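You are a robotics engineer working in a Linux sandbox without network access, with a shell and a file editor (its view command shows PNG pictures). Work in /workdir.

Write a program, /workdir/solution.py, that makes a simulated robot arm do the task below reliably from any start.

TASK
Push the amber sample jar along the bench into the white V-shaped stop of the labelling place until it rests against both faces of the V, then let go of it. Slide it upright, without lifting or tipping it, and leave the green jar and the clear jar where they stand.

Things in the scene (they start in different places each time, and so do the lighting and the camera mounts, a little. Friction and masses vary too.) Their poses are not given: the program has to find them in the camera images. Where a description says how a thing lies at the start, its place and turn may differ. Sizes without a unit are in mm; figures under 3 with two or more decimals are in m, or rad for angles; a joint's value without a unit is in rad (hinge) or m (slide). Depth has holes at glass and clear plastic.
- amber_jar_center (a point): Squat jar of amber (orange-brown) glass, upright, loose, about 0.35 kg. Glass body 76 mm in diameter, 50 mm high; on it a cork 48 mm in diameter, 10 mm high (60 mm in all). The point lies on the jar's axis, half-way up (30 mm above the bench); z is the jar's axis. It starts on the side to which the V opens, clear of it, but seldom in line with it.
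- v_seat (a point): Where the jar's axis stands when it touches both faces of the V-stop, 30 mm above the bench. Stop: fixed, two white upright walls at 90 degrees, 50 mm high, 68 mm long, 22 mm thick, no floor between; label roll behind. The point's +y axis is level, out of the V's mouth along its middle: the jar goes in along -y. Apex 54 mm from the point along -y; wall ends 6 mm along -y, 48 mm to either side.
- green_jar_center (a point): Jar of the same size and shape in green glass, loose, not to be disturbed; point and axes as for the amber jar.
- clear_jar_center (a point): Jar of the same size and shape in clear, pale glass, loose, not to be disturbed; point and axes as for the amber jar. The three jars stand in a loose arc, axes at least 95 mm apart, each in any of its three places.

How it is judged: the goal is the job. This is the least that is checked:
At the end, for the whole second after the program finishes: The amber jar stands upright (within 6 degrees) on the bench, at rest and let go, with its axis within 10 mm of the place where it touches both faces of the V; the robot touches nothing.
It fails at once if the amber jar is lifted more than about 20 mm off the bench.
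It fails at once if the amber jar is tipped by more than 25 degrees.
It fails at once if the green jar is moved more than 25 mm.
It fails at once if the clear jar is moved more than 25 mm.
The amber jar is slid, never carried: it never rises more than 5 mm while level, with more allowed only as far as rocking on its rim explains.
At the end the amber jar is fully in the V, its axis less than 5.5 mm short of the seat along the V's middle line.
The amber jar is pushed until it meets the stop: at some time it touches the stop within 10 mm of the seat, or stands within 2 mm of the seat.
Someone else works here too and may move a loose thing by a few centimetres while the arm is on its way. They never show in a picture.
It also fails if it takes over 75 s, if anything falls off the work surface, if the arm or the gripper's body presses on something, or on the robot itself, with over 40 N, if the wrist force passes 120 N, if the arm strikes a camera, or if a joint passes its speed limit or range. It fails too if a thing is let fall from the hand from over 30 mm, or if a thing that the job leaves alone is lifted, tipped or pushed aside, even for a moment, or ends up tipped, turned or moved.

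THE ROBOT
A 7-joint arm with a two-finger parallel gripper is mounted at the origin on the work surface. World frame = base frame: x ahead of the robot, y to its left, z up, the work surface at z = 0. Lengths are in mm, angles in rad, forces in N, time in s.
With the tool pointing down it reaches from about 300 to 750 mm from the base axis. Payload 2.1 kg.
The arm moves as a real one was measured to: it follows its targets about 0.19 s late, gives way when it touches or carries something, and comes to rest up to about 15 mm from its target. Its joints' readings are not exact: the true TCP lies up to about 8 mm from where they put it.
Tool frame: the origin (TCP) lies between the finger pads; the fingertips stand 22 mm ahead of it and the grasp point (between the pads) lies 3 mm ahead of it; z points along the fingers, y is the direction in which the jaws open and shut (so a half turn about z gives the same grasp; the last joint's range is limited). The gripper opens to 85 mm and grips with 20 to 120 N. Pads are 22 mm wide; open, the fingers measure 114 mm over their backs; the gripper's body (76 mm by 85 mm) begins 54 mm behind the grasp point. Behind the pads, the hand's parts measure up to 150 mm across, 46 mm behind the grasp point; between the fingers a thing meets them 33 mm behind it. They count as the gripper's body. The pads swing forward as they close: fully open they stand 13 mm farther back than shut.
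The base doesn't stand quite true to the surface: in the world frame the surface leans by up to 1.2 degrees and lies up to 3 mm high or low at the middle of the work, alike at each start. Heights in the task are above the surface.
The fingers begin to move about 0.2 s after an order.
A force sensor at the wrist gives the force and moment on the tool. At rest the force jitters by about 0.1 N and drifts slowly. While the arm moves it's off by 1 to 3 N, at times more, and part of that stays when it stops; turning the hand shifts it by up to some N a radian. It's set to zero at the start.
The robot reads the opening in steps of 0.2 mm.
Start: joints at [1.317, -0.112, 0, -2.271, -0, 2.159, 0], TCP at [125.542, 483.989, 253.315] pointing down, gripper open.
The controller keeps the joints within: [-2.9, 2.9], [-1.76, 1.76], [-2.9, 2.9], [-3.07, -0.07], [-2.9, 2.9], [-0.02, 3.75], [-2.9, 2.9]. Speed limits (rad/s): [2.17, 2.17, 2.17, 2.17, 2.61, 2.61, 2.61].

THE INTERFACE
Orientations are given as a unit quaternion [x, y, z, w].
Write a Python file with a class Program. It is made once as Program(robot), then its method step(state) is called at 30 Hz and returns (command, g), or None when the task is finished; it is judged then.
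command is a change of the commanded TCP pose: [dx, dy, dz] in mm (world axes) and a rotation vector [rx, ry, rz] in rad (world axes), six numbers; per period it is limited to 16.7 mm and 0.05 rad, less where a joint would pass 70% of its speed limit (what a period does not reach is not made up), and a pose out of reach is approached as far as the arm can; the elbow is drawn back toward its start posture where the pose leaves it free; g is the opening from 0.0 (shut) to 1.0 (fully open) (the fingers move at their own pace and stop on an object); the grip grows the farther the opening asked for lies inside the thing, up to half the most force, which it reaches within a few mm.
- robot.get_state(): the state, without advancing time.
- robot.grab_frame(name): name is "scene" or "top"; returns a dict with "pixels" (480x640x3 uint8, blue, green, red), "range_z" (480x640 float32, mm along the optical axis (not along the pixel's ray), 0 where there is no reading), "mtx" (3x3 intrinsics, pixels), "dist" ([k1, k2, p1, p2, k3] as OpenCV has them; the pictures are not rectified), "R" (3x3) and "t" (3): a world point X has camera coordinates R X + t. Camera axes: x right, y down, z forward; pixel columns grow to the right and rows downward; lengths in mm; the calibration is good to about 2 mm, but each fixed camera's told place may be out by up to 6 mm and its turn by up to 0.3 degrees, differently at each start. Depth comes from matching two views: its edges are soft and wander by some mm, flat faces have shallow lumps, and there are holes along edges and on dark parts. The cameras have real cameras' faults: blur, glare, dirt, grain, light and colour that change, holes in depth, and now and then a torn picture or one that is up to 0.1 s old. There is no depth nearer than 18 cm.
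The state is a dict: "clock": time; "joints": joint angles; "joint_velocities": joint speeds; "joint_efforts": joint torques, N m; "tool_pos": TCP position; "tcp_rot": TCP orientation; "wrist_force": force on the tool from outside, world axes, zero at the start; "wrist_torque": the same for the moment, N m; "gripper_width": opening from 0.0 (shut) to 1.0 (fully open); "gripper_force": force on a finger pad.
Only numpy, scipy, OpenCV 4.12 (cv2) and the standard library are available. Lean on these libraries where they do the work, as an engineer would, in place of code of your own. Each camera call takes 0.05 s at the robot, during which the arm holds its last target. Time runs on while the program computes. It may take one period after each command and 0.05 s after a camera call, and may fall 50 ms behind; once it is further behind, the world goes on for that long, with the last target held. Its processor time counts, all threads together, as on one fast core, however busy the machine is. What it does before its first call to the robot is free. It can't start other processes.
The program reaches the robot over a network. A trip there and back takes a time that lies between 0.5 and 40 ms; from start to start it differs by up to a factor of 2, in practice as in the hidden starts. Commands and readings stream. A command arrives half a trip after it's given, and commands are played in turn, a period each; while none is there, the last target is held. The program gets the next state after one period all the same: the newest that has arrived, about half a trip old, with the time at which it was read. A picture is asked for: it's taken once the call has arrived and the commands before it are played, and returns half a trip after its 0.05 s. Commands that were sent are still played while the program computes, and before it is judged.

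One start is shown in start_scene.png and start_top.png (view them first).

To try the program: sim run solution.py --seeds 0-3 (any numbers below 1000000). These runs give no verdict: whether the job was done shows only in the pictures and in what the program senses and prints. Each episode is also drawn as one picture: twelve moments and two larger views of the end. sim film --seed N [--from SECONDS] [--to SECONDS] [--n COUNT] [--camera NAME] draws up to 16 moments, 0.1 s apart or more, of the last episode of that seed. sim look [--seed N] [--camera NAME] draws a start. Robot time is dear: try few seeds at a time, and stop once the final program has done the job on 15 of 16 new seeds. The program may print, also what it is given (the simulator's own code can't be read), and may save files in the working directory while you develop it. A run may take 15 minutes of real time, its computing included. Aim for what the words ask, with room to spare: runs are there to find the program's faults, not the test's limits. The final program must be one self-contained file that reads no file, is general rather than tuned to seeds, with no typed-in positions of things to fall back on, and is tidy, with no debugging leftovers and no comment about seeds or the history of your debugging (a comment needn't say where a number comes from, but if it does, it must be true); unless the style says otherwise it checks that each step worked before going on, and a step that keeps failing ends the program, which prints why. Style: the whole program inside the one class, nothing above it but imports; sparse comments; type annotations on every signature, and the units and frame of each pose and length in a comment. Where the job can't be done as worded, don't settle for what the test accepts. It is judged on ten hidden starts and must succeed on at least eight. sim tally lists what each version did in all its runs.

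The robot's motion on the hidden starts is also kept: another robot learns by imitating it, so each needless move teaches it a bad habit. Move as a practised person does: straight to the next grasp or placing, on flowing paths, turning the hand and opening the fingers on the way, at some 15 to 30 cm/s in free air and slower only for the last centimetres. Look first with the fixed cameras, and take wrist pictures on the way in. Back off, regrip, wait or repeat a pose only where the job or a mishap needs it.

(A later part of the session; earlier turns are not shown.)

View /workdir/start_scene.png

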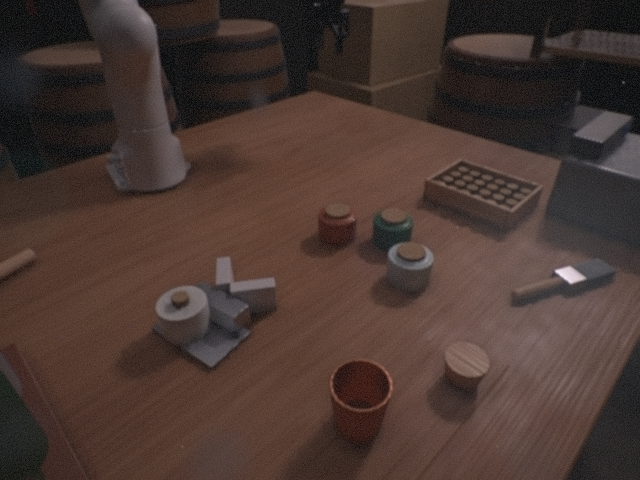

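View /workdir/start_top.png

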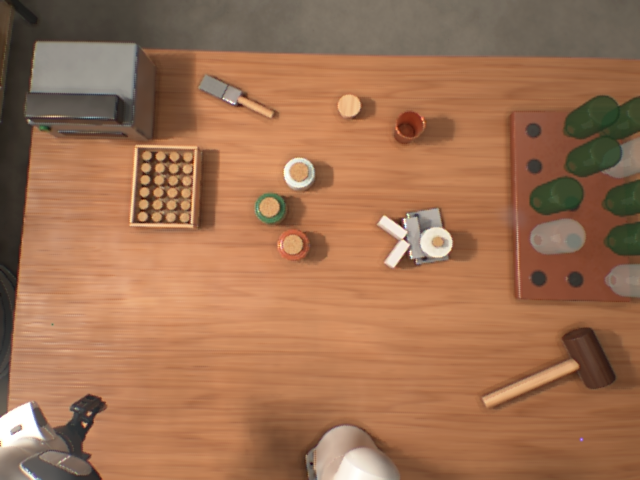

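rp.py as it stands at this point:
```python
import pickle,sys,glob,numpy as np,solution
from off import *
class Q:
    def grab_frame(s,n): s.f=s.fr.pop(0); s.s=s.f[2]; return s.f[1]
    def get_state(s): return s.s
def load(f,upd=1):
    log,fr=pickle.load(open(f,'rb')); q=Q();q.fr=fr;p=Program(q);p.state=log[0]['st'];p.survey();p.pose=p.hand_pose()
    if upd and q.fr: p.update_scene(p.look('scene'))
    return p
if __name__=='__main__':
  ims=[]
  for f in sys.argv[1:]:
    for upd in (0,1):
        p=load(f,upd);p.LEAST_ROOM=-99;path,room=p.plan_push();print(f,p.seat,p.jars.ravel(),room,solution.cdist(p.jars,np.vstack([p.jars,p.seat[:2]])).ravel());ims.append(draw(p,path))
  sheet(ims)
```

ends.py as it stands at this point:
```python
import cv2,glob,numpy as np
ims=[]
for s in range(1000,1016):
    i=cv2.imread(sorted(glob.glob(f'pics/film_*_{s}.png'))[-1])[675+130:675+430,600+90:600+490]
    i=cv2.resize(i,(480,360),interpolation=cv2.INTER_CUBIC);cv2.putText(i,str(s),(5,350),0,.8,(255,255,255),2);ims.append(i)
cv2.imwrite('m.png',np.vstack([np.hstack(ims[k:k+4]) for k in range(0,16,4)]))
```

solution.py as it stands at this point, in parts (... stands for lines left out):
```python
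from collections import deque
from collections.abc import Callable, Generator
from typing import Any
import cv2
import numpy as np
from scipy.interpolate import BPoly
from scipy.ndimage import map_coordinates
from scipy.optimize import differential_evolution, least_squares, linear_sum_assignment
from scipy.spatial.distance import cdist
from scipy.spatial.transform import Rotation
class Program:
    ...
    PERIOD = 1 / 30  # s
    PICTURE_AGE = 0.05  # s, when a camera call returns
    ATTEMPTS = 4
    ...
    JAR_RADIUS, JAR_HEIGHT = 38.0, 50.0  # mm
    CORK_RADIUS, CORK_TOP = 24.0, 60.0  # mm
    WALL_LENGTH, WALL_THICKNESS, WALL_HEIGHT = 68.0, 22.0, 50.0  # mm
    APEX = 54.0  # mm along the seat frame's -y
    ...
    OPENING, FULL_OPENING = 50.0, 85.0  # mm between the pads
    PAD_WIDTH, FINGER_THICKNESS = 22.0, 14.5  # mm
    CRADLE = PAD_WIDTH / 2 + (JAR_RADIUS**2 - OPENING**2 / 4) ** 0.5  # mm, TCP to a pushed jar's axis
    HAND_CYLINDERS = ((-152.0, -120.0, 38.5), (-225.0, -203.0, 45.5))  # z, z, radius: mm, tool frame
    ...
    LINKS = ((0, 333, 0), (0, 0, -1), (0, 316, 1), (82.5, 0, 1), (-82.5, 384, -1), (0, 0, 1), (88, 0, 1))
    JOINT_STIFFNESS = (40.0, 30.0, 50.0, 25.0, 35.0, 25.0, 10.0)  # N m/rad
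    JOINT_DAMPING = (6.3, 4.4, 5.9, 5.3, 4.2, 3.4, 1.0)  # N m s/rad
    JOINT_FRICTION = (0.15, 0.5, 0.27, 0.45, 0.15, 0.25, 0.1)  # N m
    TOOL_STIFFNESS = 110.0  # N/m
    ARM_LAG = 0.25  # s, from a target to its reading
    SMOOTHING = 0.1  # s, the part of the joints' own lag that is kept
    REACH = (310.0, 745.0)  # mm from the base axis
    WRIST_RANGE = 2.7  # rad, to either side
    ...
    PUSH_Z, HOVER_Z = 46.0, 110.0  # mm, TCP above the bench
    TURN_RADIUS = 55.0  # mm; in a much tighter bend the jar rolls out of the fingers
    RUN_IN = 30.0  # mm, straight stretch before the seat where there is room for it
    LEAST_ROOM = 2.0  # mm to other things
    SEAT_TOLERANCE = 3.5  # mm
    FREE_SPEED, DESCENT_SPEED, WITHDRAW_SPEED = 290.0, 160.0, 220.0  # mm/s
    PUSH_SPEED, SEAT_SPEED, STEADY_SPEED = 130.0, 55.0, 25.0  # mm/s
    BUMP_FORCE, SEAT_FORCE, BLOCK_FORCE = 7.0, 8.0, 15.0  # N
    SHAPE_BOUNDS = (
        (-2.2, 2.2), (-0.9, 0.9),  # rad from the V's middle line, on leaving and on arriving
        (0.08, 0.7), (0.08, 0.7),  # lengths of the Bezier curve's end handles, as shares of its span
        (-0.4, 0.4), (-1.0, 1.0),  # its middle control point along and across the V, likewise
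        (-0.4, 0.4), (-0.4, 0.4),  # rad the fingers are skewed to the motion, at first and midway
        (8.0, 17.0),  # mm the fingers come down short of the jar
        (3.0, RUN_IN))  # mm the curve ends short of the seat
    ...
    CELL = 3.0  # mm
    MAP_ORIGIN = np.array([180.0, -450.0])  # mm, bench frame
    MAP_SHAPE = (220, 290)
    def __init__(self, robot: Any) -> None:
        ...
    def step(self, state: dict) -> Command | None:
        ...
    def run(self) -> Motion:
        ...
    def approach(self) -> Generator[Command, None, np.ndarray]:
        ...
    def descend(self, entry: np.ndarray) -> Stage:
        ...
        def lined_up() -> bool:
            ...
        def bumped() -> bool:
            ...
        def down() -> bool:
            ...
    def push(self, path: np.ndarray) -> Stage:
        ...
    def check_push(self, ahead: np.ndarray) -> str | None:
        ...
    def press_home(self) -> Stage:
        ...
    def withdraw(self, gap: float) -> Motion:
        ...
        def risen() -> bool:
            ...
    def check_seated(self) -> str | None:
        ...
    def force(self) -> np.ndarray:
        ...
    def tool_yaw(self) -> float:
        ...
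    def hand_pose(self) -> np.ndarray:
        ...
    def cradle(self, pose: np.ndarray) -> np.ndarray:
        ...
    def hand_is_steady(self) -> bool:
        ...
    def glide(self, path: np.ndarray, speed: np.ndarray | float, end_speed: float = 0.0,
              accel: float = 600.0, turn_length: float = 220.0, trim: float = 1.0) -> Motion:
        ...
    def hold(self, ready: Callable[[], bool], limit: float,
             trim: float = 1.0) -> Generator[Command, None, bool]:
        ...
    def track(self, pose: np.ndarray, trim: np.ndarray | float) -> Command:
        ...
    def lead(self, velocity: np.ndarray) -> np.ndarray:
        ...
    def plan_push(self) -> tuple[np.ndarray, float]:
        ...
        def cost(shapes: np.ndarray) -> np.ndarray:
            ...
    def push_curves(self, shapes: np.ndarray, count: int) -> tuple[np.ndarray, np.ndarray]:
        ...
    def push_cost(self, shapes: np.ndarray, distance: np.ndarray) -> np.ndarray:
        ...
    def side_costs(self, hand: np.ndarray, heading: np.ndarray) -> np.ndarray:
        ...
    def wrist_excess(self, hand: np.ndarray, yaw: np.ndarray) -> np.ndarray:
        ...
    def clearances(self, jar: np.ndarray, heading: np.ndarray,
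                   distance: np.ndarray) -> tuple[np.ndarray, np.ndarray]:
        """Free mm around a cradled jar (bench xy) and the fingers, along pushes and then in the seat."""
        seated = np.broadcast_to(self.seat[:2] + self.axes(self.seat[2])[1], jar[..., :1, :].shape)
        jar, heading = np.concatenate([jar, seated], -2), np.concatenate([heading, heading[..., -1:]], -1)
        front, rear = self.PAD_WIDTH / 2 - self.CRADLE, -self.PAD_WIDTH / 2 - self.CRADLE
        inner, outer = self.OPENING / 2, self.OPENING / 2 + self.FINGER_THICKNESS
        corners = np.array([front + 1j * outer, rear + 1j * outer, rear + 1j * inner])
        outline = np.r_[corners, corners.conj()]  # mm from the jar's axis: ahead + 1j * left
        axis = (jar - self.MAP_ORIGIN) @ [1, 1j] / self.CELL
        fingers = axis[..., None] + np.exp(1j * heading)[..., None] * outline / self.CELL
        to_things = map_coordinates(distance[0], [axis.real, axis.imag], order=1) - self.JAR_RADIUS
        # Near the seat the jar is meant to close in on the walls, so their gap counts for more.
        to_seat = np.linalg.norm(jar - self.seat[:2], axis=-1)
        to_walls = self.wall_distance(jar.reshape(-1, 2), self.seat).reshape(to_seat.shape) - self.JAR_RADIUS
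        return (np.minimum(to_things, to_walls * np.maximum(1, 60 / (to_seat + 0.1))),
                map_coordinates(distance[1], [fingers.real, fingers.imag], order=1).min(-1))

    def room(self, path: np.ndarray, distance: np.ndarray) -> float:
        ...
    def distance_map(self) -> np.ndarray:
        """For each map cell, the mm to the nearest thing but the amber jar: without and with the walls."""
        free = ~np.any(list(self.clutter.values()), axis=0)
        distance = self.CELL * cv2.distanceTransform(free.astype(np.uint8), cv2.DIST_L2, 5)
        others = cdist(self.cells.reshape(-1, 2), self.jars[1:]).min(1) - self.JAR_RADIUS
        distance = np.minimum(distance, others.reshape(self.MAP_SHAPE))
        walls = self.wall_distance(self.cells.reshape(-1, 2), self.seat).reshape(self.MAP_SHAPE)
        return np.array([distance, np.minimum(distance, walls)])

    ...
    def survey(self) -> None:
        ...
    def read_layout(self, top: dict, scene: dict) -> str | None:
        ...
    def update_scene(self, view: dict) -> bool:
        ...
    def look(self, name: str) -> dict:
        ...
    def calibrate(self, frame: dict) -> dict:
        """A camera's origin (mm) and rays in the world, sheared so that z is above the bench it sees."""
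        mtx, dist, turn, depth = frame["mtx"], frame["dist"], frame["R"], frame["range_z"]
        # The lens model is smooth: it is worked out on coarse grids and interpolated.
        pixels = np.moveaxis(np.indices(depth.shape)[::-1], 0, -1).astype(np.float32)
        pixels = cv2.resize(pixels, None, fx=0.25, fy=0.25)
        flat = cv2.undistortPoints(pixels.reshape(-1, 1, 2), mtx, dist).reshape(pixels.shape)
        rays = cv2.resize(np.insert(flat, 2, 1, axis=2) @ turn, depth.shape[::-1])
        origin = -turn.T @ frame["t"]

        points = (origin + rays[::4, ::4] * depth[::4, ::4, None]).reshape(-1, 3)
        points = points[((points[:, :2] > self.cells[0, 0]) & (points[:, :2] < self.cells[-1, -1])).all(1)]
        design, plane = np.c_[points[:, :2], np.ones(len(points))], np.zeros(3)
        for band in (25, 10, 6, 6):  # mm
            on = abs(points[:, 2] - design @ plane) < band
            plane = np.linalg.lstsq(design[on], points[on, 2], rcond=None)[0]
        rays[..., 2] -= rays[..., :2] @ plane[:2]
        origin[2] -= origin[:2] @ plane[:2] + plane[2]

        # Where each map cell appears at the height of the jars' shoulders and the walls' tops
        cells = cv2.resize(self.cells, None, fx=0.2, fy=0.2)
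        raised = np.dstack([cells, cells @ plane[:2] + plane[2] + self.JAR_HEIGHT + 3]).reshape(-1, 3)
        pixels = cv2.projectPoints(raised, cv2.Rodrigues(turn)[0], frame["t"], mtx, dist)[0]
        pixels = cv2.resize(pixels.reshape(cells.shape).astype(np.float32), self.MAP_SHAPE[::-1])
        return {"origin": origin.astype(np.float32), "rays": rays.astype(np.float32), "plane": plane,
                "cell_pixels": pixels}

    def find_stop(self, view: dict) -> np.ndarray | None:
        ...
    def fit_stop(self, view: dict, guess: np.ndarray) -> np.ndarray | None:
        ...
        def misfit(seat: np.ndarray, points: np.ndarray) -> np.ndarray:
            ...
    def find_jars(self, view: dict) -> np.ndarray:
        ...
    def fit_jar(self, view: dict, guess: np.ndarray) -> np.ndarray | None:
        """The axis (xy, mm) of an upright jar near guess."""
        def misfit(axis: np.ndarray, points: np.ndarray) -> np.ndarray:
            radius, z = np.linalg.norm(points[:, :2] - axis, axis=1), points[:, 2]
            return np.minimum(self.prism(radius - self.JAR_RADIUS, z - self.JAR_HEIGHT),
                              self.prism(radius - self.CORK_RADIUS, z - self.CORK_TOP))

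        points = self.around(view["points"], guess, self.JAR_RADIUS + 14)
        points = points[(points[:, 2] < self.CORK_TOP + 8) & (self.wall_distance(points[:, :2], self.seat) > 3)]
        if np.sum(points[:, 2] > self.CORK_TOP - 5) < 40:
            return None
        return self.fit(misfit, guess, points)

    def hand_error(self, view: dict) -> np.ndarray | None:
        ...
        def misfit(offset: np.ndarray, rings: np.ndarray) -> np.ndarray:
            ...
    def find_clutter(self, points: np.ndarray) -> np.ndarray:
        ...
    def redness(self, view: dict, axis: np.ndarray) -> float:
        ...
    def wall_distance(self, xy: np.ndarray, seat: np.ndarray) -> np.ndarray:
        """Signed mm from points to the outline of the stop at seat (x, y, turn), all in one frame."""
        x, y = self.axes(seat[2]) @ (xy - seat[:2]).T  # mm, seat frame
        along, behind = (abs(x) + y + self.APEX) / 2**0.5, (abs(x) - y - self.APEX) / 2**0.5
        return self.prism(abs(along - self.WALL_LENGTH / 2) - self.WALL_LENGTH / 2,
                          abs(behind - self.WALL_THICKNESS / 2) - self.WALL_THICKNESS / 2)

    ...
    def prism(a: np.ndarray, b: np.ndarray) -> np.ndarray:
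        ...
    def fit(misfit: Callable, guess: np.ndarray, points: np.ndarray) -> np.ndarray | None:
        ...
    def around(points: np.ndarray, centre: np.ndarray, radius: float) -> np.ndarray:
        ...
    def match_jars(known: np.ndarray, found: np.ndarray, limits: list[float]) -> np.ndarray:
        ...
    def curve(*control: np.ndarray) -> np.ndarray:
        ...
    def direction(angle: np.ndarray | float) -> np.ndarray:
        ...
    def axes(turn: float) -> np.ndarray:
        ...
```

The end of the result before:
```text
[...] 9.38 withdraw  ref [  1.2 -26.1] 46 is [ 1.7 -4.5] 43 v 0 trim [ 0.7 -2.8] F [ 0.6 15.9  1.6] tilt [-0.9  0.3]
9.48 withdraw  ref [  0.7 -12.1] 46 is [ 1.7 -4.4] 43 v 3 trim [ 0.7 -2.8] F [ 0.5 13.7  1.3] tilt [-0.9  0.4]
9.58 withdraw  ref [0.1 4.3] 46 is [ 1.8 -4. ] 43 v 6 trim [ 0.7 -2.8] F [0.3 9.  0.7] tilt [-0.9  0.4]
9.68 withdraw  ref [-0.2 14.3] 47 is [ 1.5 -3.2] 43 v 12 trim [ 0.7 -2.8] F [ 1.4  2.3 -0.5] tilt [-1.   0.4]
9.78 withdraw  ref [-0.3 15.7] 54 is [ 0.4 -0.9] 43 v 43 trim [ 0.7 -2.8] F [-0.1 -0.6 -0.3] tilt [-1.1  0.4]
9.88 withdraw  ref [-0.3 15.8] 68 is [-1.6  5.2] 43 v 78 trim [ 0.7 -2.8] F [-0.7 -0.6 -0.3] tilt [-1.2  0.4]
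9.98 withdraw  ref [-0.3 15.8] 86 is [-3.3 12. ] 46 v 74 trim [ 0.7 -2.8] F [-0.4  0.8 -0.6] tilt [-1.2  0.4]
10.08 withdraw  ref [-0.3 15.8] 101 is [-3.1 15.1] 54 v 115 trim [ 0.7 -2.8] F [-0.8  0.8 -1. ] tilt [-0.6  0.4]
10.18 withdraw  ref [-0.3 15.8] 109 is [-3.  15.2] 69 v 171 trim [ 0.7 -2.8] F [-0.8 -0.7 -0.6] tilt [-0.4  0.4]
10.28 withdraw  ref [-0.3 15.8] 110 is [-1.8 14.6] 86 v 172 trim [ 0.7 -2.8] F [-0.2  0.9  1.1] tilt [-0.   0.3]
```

```bash
cd /workdir; python3 - <<'E'
s=open('solution.py').read()
def rep(a,b):
    global s
    assert s.count(a)==1,a
    s=s.replace(a,b)
rep('''        points = points[(points[:, 2] < self.CORK_TOP + 8) & (self.wall_distance(points[:, :2], self.seat) > 3)]
''','''        off_walls = self.wall_distance(points[:, :2], self.seat) > 3
        points = points[off_walls & (points[:, 2] < self.CORK_TOP + 8)]
''')
rep('''        to_walls = self.wall_distance(jar.reshape(-1, 2), self.seat).reshape(to_seat.shape) - self.JAR_RADIUS
''','''        to_walls = self.wall_distance(jar, self.seat) - self.JAR_RADIUS
''')
rep('''        walls = self.wall_distance(self.cells.reshape(-1, 2), self.seat).reshape(self.MAP_SHAPE)
        return np.array([distance, np.minimum(distance, walls)])''','''        return np.array([distance, np.minimum(distance, self.wall_distance(self.cells, self.seat))])''')
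rep('''x, y = self.axes(seat[2]) @ (xy - seat[:2]).T  # mm, seat frame''','''x, y = np.moveaxis((xy - seat[:2]) @ self.axes(seat[2]).T, -1, 0)  # mm, seat frame''')
rep('''        pixels = cv2.resize(pixels.reshape(cells.shape)''','''        pixels = cv2.resize(pixels.reshape(cells.shape)''')
open('solution.py','w').write(s)
E
awk 'length>110{print FILENAME": "FNR": "length}' solution.py; sed -n '/    # Planning/,/    # Perception/p' solution.py; python3 rp.py data/r*.pkl | cut -c1-110
```

```bash
cd /workdir; sim run solution.py --seeds 2000-2007 | grep -v "drawn\|printed"; sim tally | tail -1
```

```text
    # Planning

    def plan_push(self) -> tuple[np.ndarray, float]:
        """Hand poses of the best push from the jar to the V's mouth, and the room (mm) it leaves."""
        def cost(shapes: np.ndarray) -> np.ndarray:
            return self.push_cost(shapes, distance)

        distance = self.distance_map()
        x, y = self.axes(self.seat[2]) @ (self.jars[0] - self.seat[:2])  # mm, seat frame
        if np.hypot(x, y) < self.RUN_IN + 10:
            # Already in the mouth: come down behind the jar and make for the middle line.
            jar = self.seat[:2] + [[x, y + 15], [0, y + 14 - abs(x)]] @ self.axes(self.seat[2])
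            heading = np.full(2, self.seat[2] - np.pi / 2)
        else:
            best = differential_evolution(
                cost, self.SHAPE_BOUNDS, popsize=10, maxiter=70, mutation=(0.4, 0.9), recombination=0.9,
                tol=0.002, polish=False, vectorized=True, updating="deferred", rng=0)
            (jar,), (heading,) = self.push_curves(best.x[:, None], 80)
        hand = jar - self.CRADLE * self.direction(heading)
        side = np.argmin(self.side_costs(hand, heading))
        self.flip = -np.pi * side
        path = np.c_[hand, np.full(len(hand), self.PUSH_Z), heading - self.flip]
        room = self.room(path, distance)
        if room < self.LEAST_ROOM or self.wrist_excess(hand, path[:, 3]) > 0.1:
            raise RuntimeError("there is no free way to push the amber jar into the V")
        return path, room

    def push_curves(self, shapes: np.ndarray, count: int) -> tuple[np.ndarray, np.ndarray]:
        """The cradle's bench xy (mm) and heading along pushes, one per column of shapes."""
        leave, arrive, head, tail, forward, aside, skew, mid_skew, gap, run_in = shapes[..., None]
        across, out = self.axes(self.seat[2])
        inward = self.seat[2] - np.pi / 2
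        start, end = self.jars[0], self.seat[:2] + run_in * out
        span = np.linalg.norm(start - self.seat[:2] - self.RUN_IN / 2 * out)
        control = np.broadcast_arrays(
            start, start + span * head * self.direction(inward + leave[:, 0]),
            (start + end) / 2 + span * (forward * out + aside * across),
            end - span * tail * self.direction(inward + arrive[:, 0]), end)
        bezier = BPoly(np.array(control)[:, None], [0, 1])
        share = np.linspace(0, 1, count)
        jar, tangent = bezier(share).swapaxes(0, 1), bezier(share, 1).swapaxes(0, 1)
        turn = np.unwrap(np.arctan2(tangent @ across, -tangent @ out)[:, ::-1])[:, ::-1]
        heading = (inward + turn + skew * (1 - share) ** 2 + 2 * mid_skew * share * (1 - share)
                   - 0.4 * arrive * share**2)
        entry = start - gap * self.direction(heading[:, 0])
        return np.concatenate([entry[:, None], jar], 1), np.hstack([heading[:, :1], heading])

    def push_cost(self, shapes: np.ndarray, distance: np.ndarray) -> np.ndarray:
        """What each push costs, counted in mm of extra way."""
        jar, heading = self.push_curves(shapes, 28)
        arrive, (skew, mid_skew, gap, run_in) = shapes[1], shapes[6:]
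        steps = np.linalg.norm(np.diff(jar, axis=1), axis=2) + 0.1
        turns = np.diff(heading, axis=1)
        jar_room, finger_room = self.clearances(jar, heading, distance)
        tight = (np.maximum(28 - jar_room, 0) ** 3 + np.maximum(24 - finger_room, 0) ** 3)[:, 2:]
        hand = jar - self.CRADLE * self.direction(heading)
        radius = np.linalg.norm(hand, axis=2)

        travel = steps.sum(1) + run_in + 20 * abs(turns).sum(1) + 1200 * (turns**2 / steps).sum(1)
        slipping = (400 * np.maximum(abs(turns) - steps / self.TURN_RADIUS, 0).sum(1)
                    + 200 * (skew**2 + mid_skew**2) + 400 * arrive**2 + 0.2 * (self.RUN_IN - run_in) ** 2)
        grazing = (0.001 * (tight * steps).sum(1) + 0.05 * tight.max(1) + 0.2 * (17 - gap) ** 3
                   + 0.08 * np.maximum(22 - finger_room[:, 0], 0) ** 3
                   + 15 * np.maximum(10 - finger_room.min(1), 0) ** 2)
        straining = 10 * abs(radius - np.clip(radius, *self.REACH)).max(1)
        return travel + slipping + grazing + straining + self.side_costs(hand, heading).min(0)

    def side_costs(self, hand: np.ndarray, heading: np.ndarray) -> np.ndarray:
        """The costs of pushing with the tool's +x and with its -x side along TCP paths (bench xy)."""
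        yaws = np.array([heading, heading + np.pi])
        way = np.linalg.norm(hand[..., 0, :] - self.pose[:2], axis=-1)  # mm; turning on the way is cheap
        turn = abs(yaws[..., 0] - self.pose[3])
        return 5000 * self.wrist_excess(hand, yaws) + 80 * turn / (1 + way / 100)

    def wrist_excess(self, hand: np.ndarray, yaw: np.ndarray) -> np.ndarray:
        """How far (rad) the last joint passes its range along TCP paths (bench xy) at these yaws."""
        wrist = np.arctan2(hand[..., 1], hand[..., 0]) - yaw
        return np.maximum(abs(wrist).max(-1) - self.WRIST_RANGE, 0)

    def clearances(self, jar: np.ndarray, heading: np.ndarray,
                   distance: np.ndarray) -> tuple[np.ndarray, np.ndarray]:
        """Free mm around a cradled jar (bench xy) and the fingers, along pushes and then in the seat."""
        seated = np.broadcast_to(self.seat[:2] + self.axes(self.seat[2])[1], jar[..., :1, :].shape)
        jar, heading = np.concatenate([jar, seated], -2), np.concatenate([heading, heading[..., -1:]], -1)
        front, rear = self.PAD_WIDTH / 2 - self.CRADLE, -self.PAD_WIDTH / 2 - self.CRADLE
        inner, outer = self.OPENING / 2, self.OPENING / 2 + self.FINGER_THICKNESS
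        corners = np.array([front + 1j * outer, rear + 1j * outer, rear + 1j * inner])
        outline = np.r_[corners, corners.conj()]  # mm from the jar's axis: ahead + 1j * left
        axis = (jar - self.MAP_ORIGIN) @ [1, 1j] / self.CELL
        fingers = axis[..., None] + np.exp(1j * heading)[..., None] * outline / self.CELL
        to_things = map_coordinates(distance[0], [axis.real, axis.imag], order=1) - self.JAR_RADIUS
        # Near the seat the jar is meant to close in on the walls, so their gap counts for more.
        to_seat = np.linalg.norm(jar - self.seat[:2], axis=-1)
        to_walls = self.wall_distance(jar, self.seat) - self.JAR_RADIUS
        return (np.minimum(to_things, to_walls * np.maximum(1, 60 / (to_seat + 0.1))),
                map_coordinates(distance[1], [fingers.real, fingers.imag], order=1).min(-1))

    def room(self, path: np.ndarray, distance: np.ndarray) -> float:
        """The least clearance (mm) along a push's hand poses; the jar may touch things where it stands."""
        jar = self.cradle(path)
        jar_room, finger_room = self.clearances(jar, path[:, 3] + self.flip, distance)
        away = np.linalg.norm(jar - self.jars[0], axis=1) > 30
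        return float(np.r_[jar_room[:-1][away], finger_room].min())

    def distance_map(self) -> np.ndarray:
        """For each map cell, the mm to the nearest thing but the amber jar: without and with the walls."""
        free = ~np.any(list(self.clutter.values()), axis=0)
        distance = self.CELL * cv2.distanceTransform(free.astype(np.uint8), cv2.DIST_L2, 5)
        others = cdist(self.cells.reshape(-1, 2), self.jars[1:]).min(1) - self.JAR_RADIUS
        distance = np.minimum(distance, others.reshape(self.MAP_SHAPE))
        return np.array([distance, np.minimum(distance, self.wall_distance(self.cells, self.seat))])

    # Perception; positions are in the frame of the view at hand, as look gives it
data/r424_-168.pkl [ 424.5 -167.5   -0.2] [455.8 232.1 426.5 114.7 716.9 137.7] 25.719502179026904 [  0.  121.
data/r424_-168.pkl [ 424.5 -167.5   -0.2] [430.7 211.7 426.8 115.1 717.5 137.8] 23.081357402937392 [  0.   96.
data/r492_2.pkl [491.8   1.8   0.3] [518.8 282.6 652.5 165.5 442.6 109.8] 6.702720931992602 [  0.  177.7 188.8
data/r492_2.pkl [491.8   1.8   0.3] [534.  271.9 652.5 165.1 442.4 109.8] 6.914452168523386 [  0.  159.5 186.2
data/r600_12.pkl [600.2  12.2   0.1] [491.1 144.5 386.2 122.8 637.7 164.4] 20.808842616017166 [  0.  107.2 147
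data/r600_12.pkl [600.2  12.2   0.1] [461.9 133.2 387.6 123.4 637.9 164.1] 7.34809316907274 [  0.   74.9 178.7
```

```text
seed 2000: ran (10.23 s, 0.31 s of it while the program computed)
  peaks (forces smoothed over 0.04 s; joint_speed as a share of its limit): {'wrist_N': 14.39, 'joint_speed': 0.3}; upsets: ['amber_jar was moved 18 mm at 2.1 s']
    The amber jar rests in the V.
seed 2001: ran (9.11 s, 0.22 s of it while the program computed)
  peaks (forces smoothed over 0.04 s; joint_speed as a share of its limit): {'wrist_N': 15.34, 'joint_speed': 0.35}
    The amber jar rests in the V.
seed 2002: ran (9.56 s, 0.17 s of it while the program computed)
  peaks (forces smoothed over 0.04 s; joint_speed as a share of its limit): {'wrist_N': 14.61, 'joint_speed': 0.32}
    The amber jar rests in the V.
seed 2003: ran (9.09 s, 0.24 s of it while the program computed)
  peaks (forces smoothed over 0.04 s; joint_speed as a share of its limit): {'wrist_N': 15.55, 'joint_speed': 0.34}
    The amber jar rests in the V.
seed 2004: ran (10.07 s, 0.22 s of it while the program computed)
  peaks (forces smoothed over 0.04 s; joint_speed as a share of its limit): {'wrist_N': 15.68, 'joint_speed': 0.41}; upsets: ['amber_jar was moved 35 mm at 2.6 s']
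    The amber jar rests in the V.
seed 2005: ran (9.62 s, 0.32 s of it while the program computed)
  peaks (forces smoothed over 0.04 s; joint_speed as a share of its limit): {'wrist_N': 15.02, 'joint_speed': 0.48}; upsets: ['amber_jar was moved 27 mm at 2.9 s']
    The amber jar rests in the V.
seed 2006: ran (11.17 s, 0.17 s of it while the program computed)
  peaks (forces smoothed over 0.04 s; joint_speed as a share of its limit): {'wrist_N': 15.07, 'joint_speed': 0.36}; upsets: ['amber_jar was moved 24 mm at 1.8 s']
    The amber jar rests in the V.
seed 2007: ran (10.78 s, 0.28 s of it while the program computed)
  peaks (forces smoothed over 0.04 s; joint_speed as a share of its limit): {'wrist_N': 15.24, 'joint_speed': 0.4}; upsets: ['amber_jar was moved 34 mm at 2.1 s']
    The amber jar rests in the V.
8 run
version 12, solution.py as it stands: 8 runs, on seeds 2000-2007; peak wrist force 16 N, highest fall 0 mm, largest shift of a thing to be left alone 0 mm
```

```bash
cd /workdir; sim run solution.py --seeds 2008-2015 | grep -v "drawn\|printed"; sim tally | tail -1; sed -i 's/range(1000,1016)/range(2000,2016)/' ends.py; python3 ends.py
```

View /workdir/m.png

```text
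seed 2008: ran (10.61 s, 0.08 s of it while the program computed)
  peaks (forces smoothed over 0.04 s; joint_speed as a share of its limit): {'wrist_N': 14.08, 'joint_speed': 0.39}
    The amber jar rests in the V.
seed 2009: ran (1.76 s, 0.35 s of it while the program computed)
  peaks (forces smoothed over 0.04 s; joint_speed as a share of its limit): {'wrist_N': 0.04, 'joint_speed': 0.0}
    Stopped: there is no free way to push the amber jar into the V
seed 2010: ran (9.21 s, 0.14 s of it while the program computed)
  peaks (forces smoothed over 0.04 s; joint_speed as a share of its limit): {'wrist_N': 14.13, 'joint_speed': 0.32}
    The amber jar rests in the V.
seed 2011: ran (10.52 s, 0.24 s of it while the program computed)
  peaks (forces smoothed over 0.04 s; joint_speed as a share of its limit): {'wrist_N': 14.63, 'joint_speed': 0.3}; upsets: ['amber_jar was moved 30 mm at 2.6 s']
    The amber jar rests in the V.
seed 2012: ran (8.5 s, 0.12 s of it while the program computed)
  peaks (forces smoothed over 0.04 s; joint_speed as a share of its limit): {'wrist_N': 14.91, 'joint_speed': 0.3}
    The amber jar rests in the V.
seed 2013: ran (10.4 s, 0.26 s of it while the program computed)
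  peaks (forces smoothed over 0.04 s; joint_speed as a share of its limit): {'wrist_N': 13.39, 'joint_speed': 0.36}; upsets: ['amber_jar was moved 24 mm at 2.4 s']
    The amber jar rests in the V.
seed 2014: ran (10.94 s, 0.23 s of it while the program computed)
  peaks (forces smoothed over 0.04 s; joint_speed as a share of its limit): {'wrist_N': 14.73, 'joint_speed': 0.32}; upsets: ['amber_jar was moved 28 mm at 2.3 s']
    The amber jar rests in the V.
seed 2015: ran (11.51 s, 0.28 s of it while the program computed)
  peaks (forces smoothed over 0.04 s; joint_speed as a share of its limit): {'wrist_N': 14.8, 'joint_speed': 0.38}; upsets: ['amber_jar was moved 31 mm at 2.2 s']
    The amber jar rests in the V.
8 run
version 12, solution.py as it stands: 16 runs, on seeds 2000-2015; peak wrist force 16 N, highest fall 0 mm, largest shift of a thing to be left alone 0 mm
Traceback (most recent call last):
  File "/workdir/ends.py", line 4, in <module>
    i=cv2.imread(sorted(glob.glob(f'pics/film_*_{s}.png'))[-1])[675+130:675+430,600+90:600+490]
                 ~~~~~~~~~~~~~~~~~~~~~~~~~~~~~~~~~~~~~~~~~^^^^
IndexError: list index out of range
```

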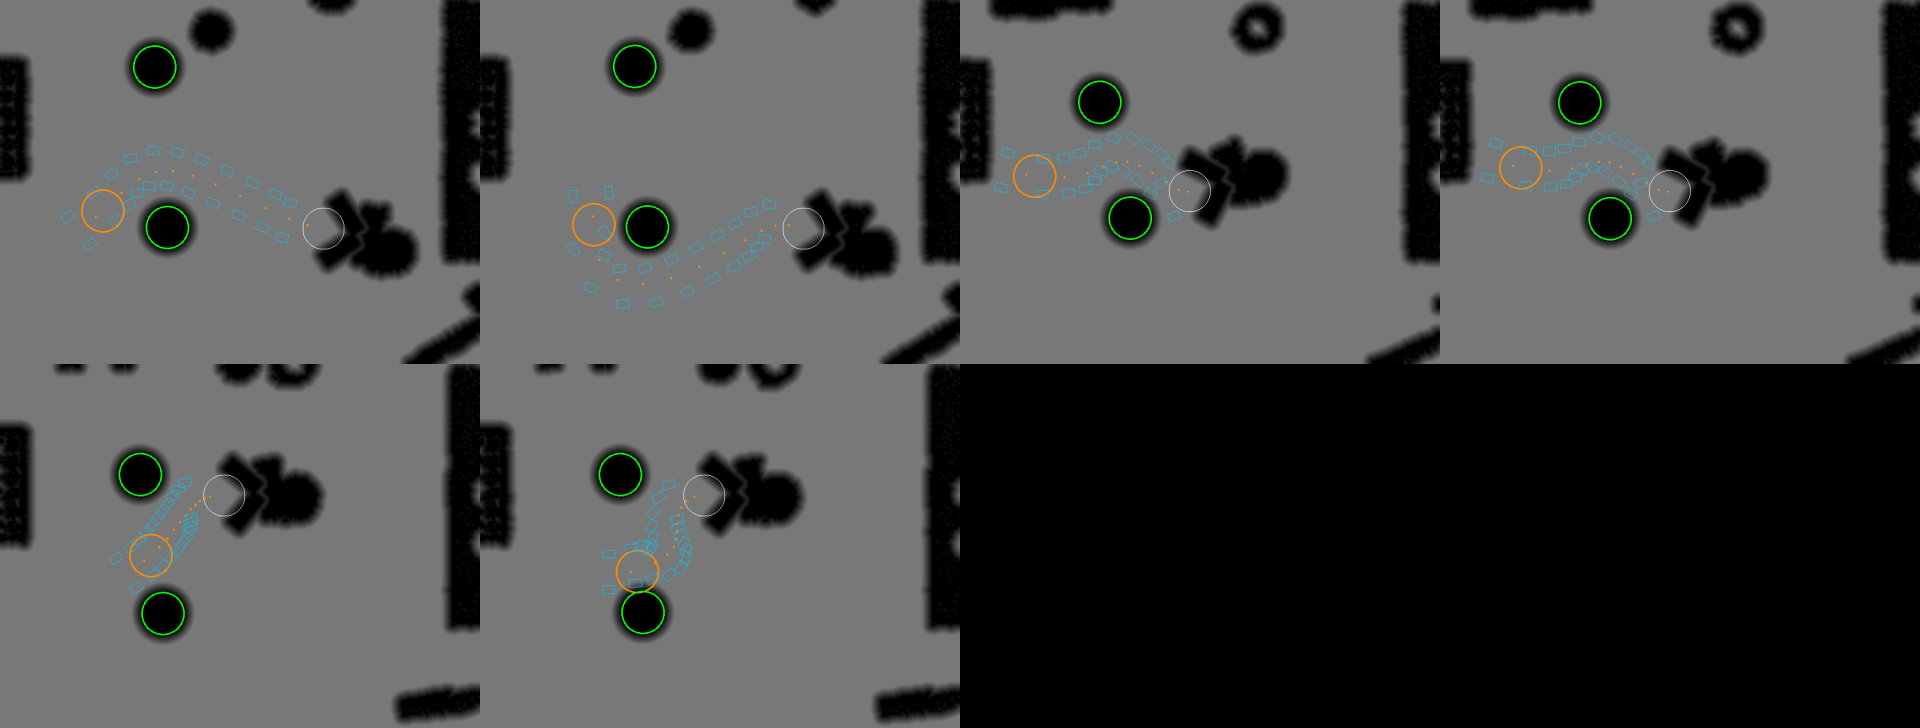

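```bash
cd /workdir; L=$(sim look --seed 2009 --camera top | awk '{print $2}'); cat > ends.py <<E
import cv2,glob,numpy as np
ims=[]
for s in range(2000,2016):
    i=cv2.imread("$L")[80:350,160:520] if s==2009 else cv2.imread(sorted(glob.glob(f'pics/film_*_{s}.png'))[-1])[675+130:675+430,600+60:600+460]
    i=cv2.resize(i,(480,360),interpolation=cv2.INTER_CUBIC);cv2.putText(i,str(s),(5,350),0,.8,(255,255,255),2);ims.append(i)
cv2.imwrite('ends.png',np.vstack([np.hstack(ims[k:k+4]) for k in range(0,16,4)]))
E
python3 ends.py
```

View /workdir/ends.png

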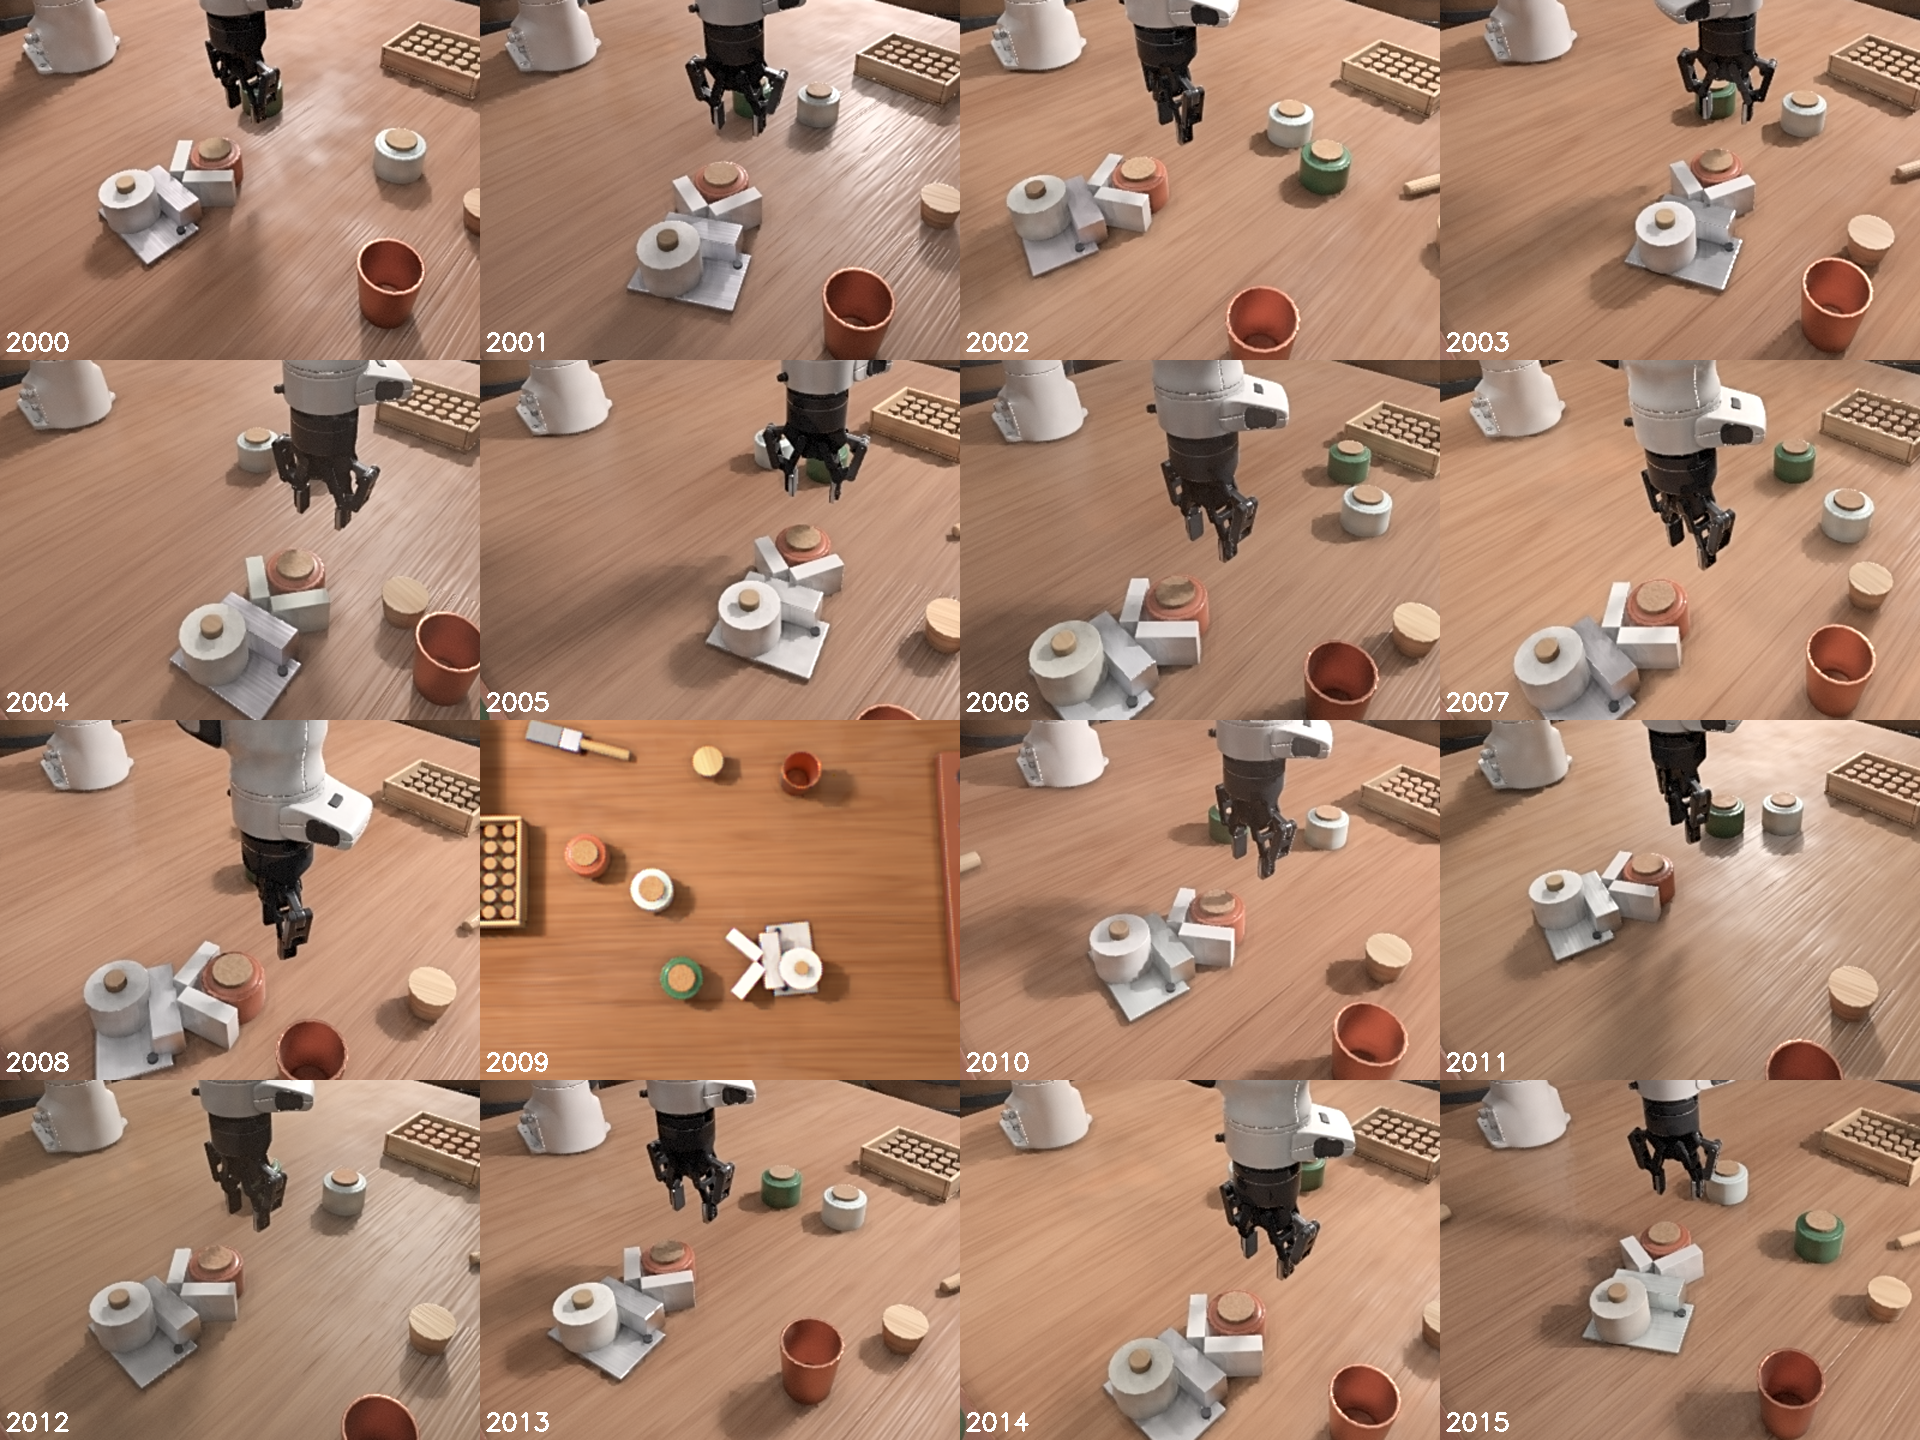

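```bash
cd /workdir; rm -rf data old __pycache__ a1.py a2.py cap.py cop.py dev.py devf.py ends.py err.py exp1.py fault.py hf.py idn*.py m.py off.py p.py pl.py prof.py rp.py tail.py tilt.py tr.py v.py v2.py v9.py m.png m2.png top_all.png scene_all.png ends.png; ls; sim tally | tail -1; grep -n -i "seed\|open(\|debug" solution.py
```

```text
pics
solution.py
start_scene.png
start_top.png
version 12, solution.py as it stands: 16 runs, on seeds 2000-2015; peak wrist force 16 N, highest fall 0 mm, largest shift of a thing to be left alone 0 mm
```

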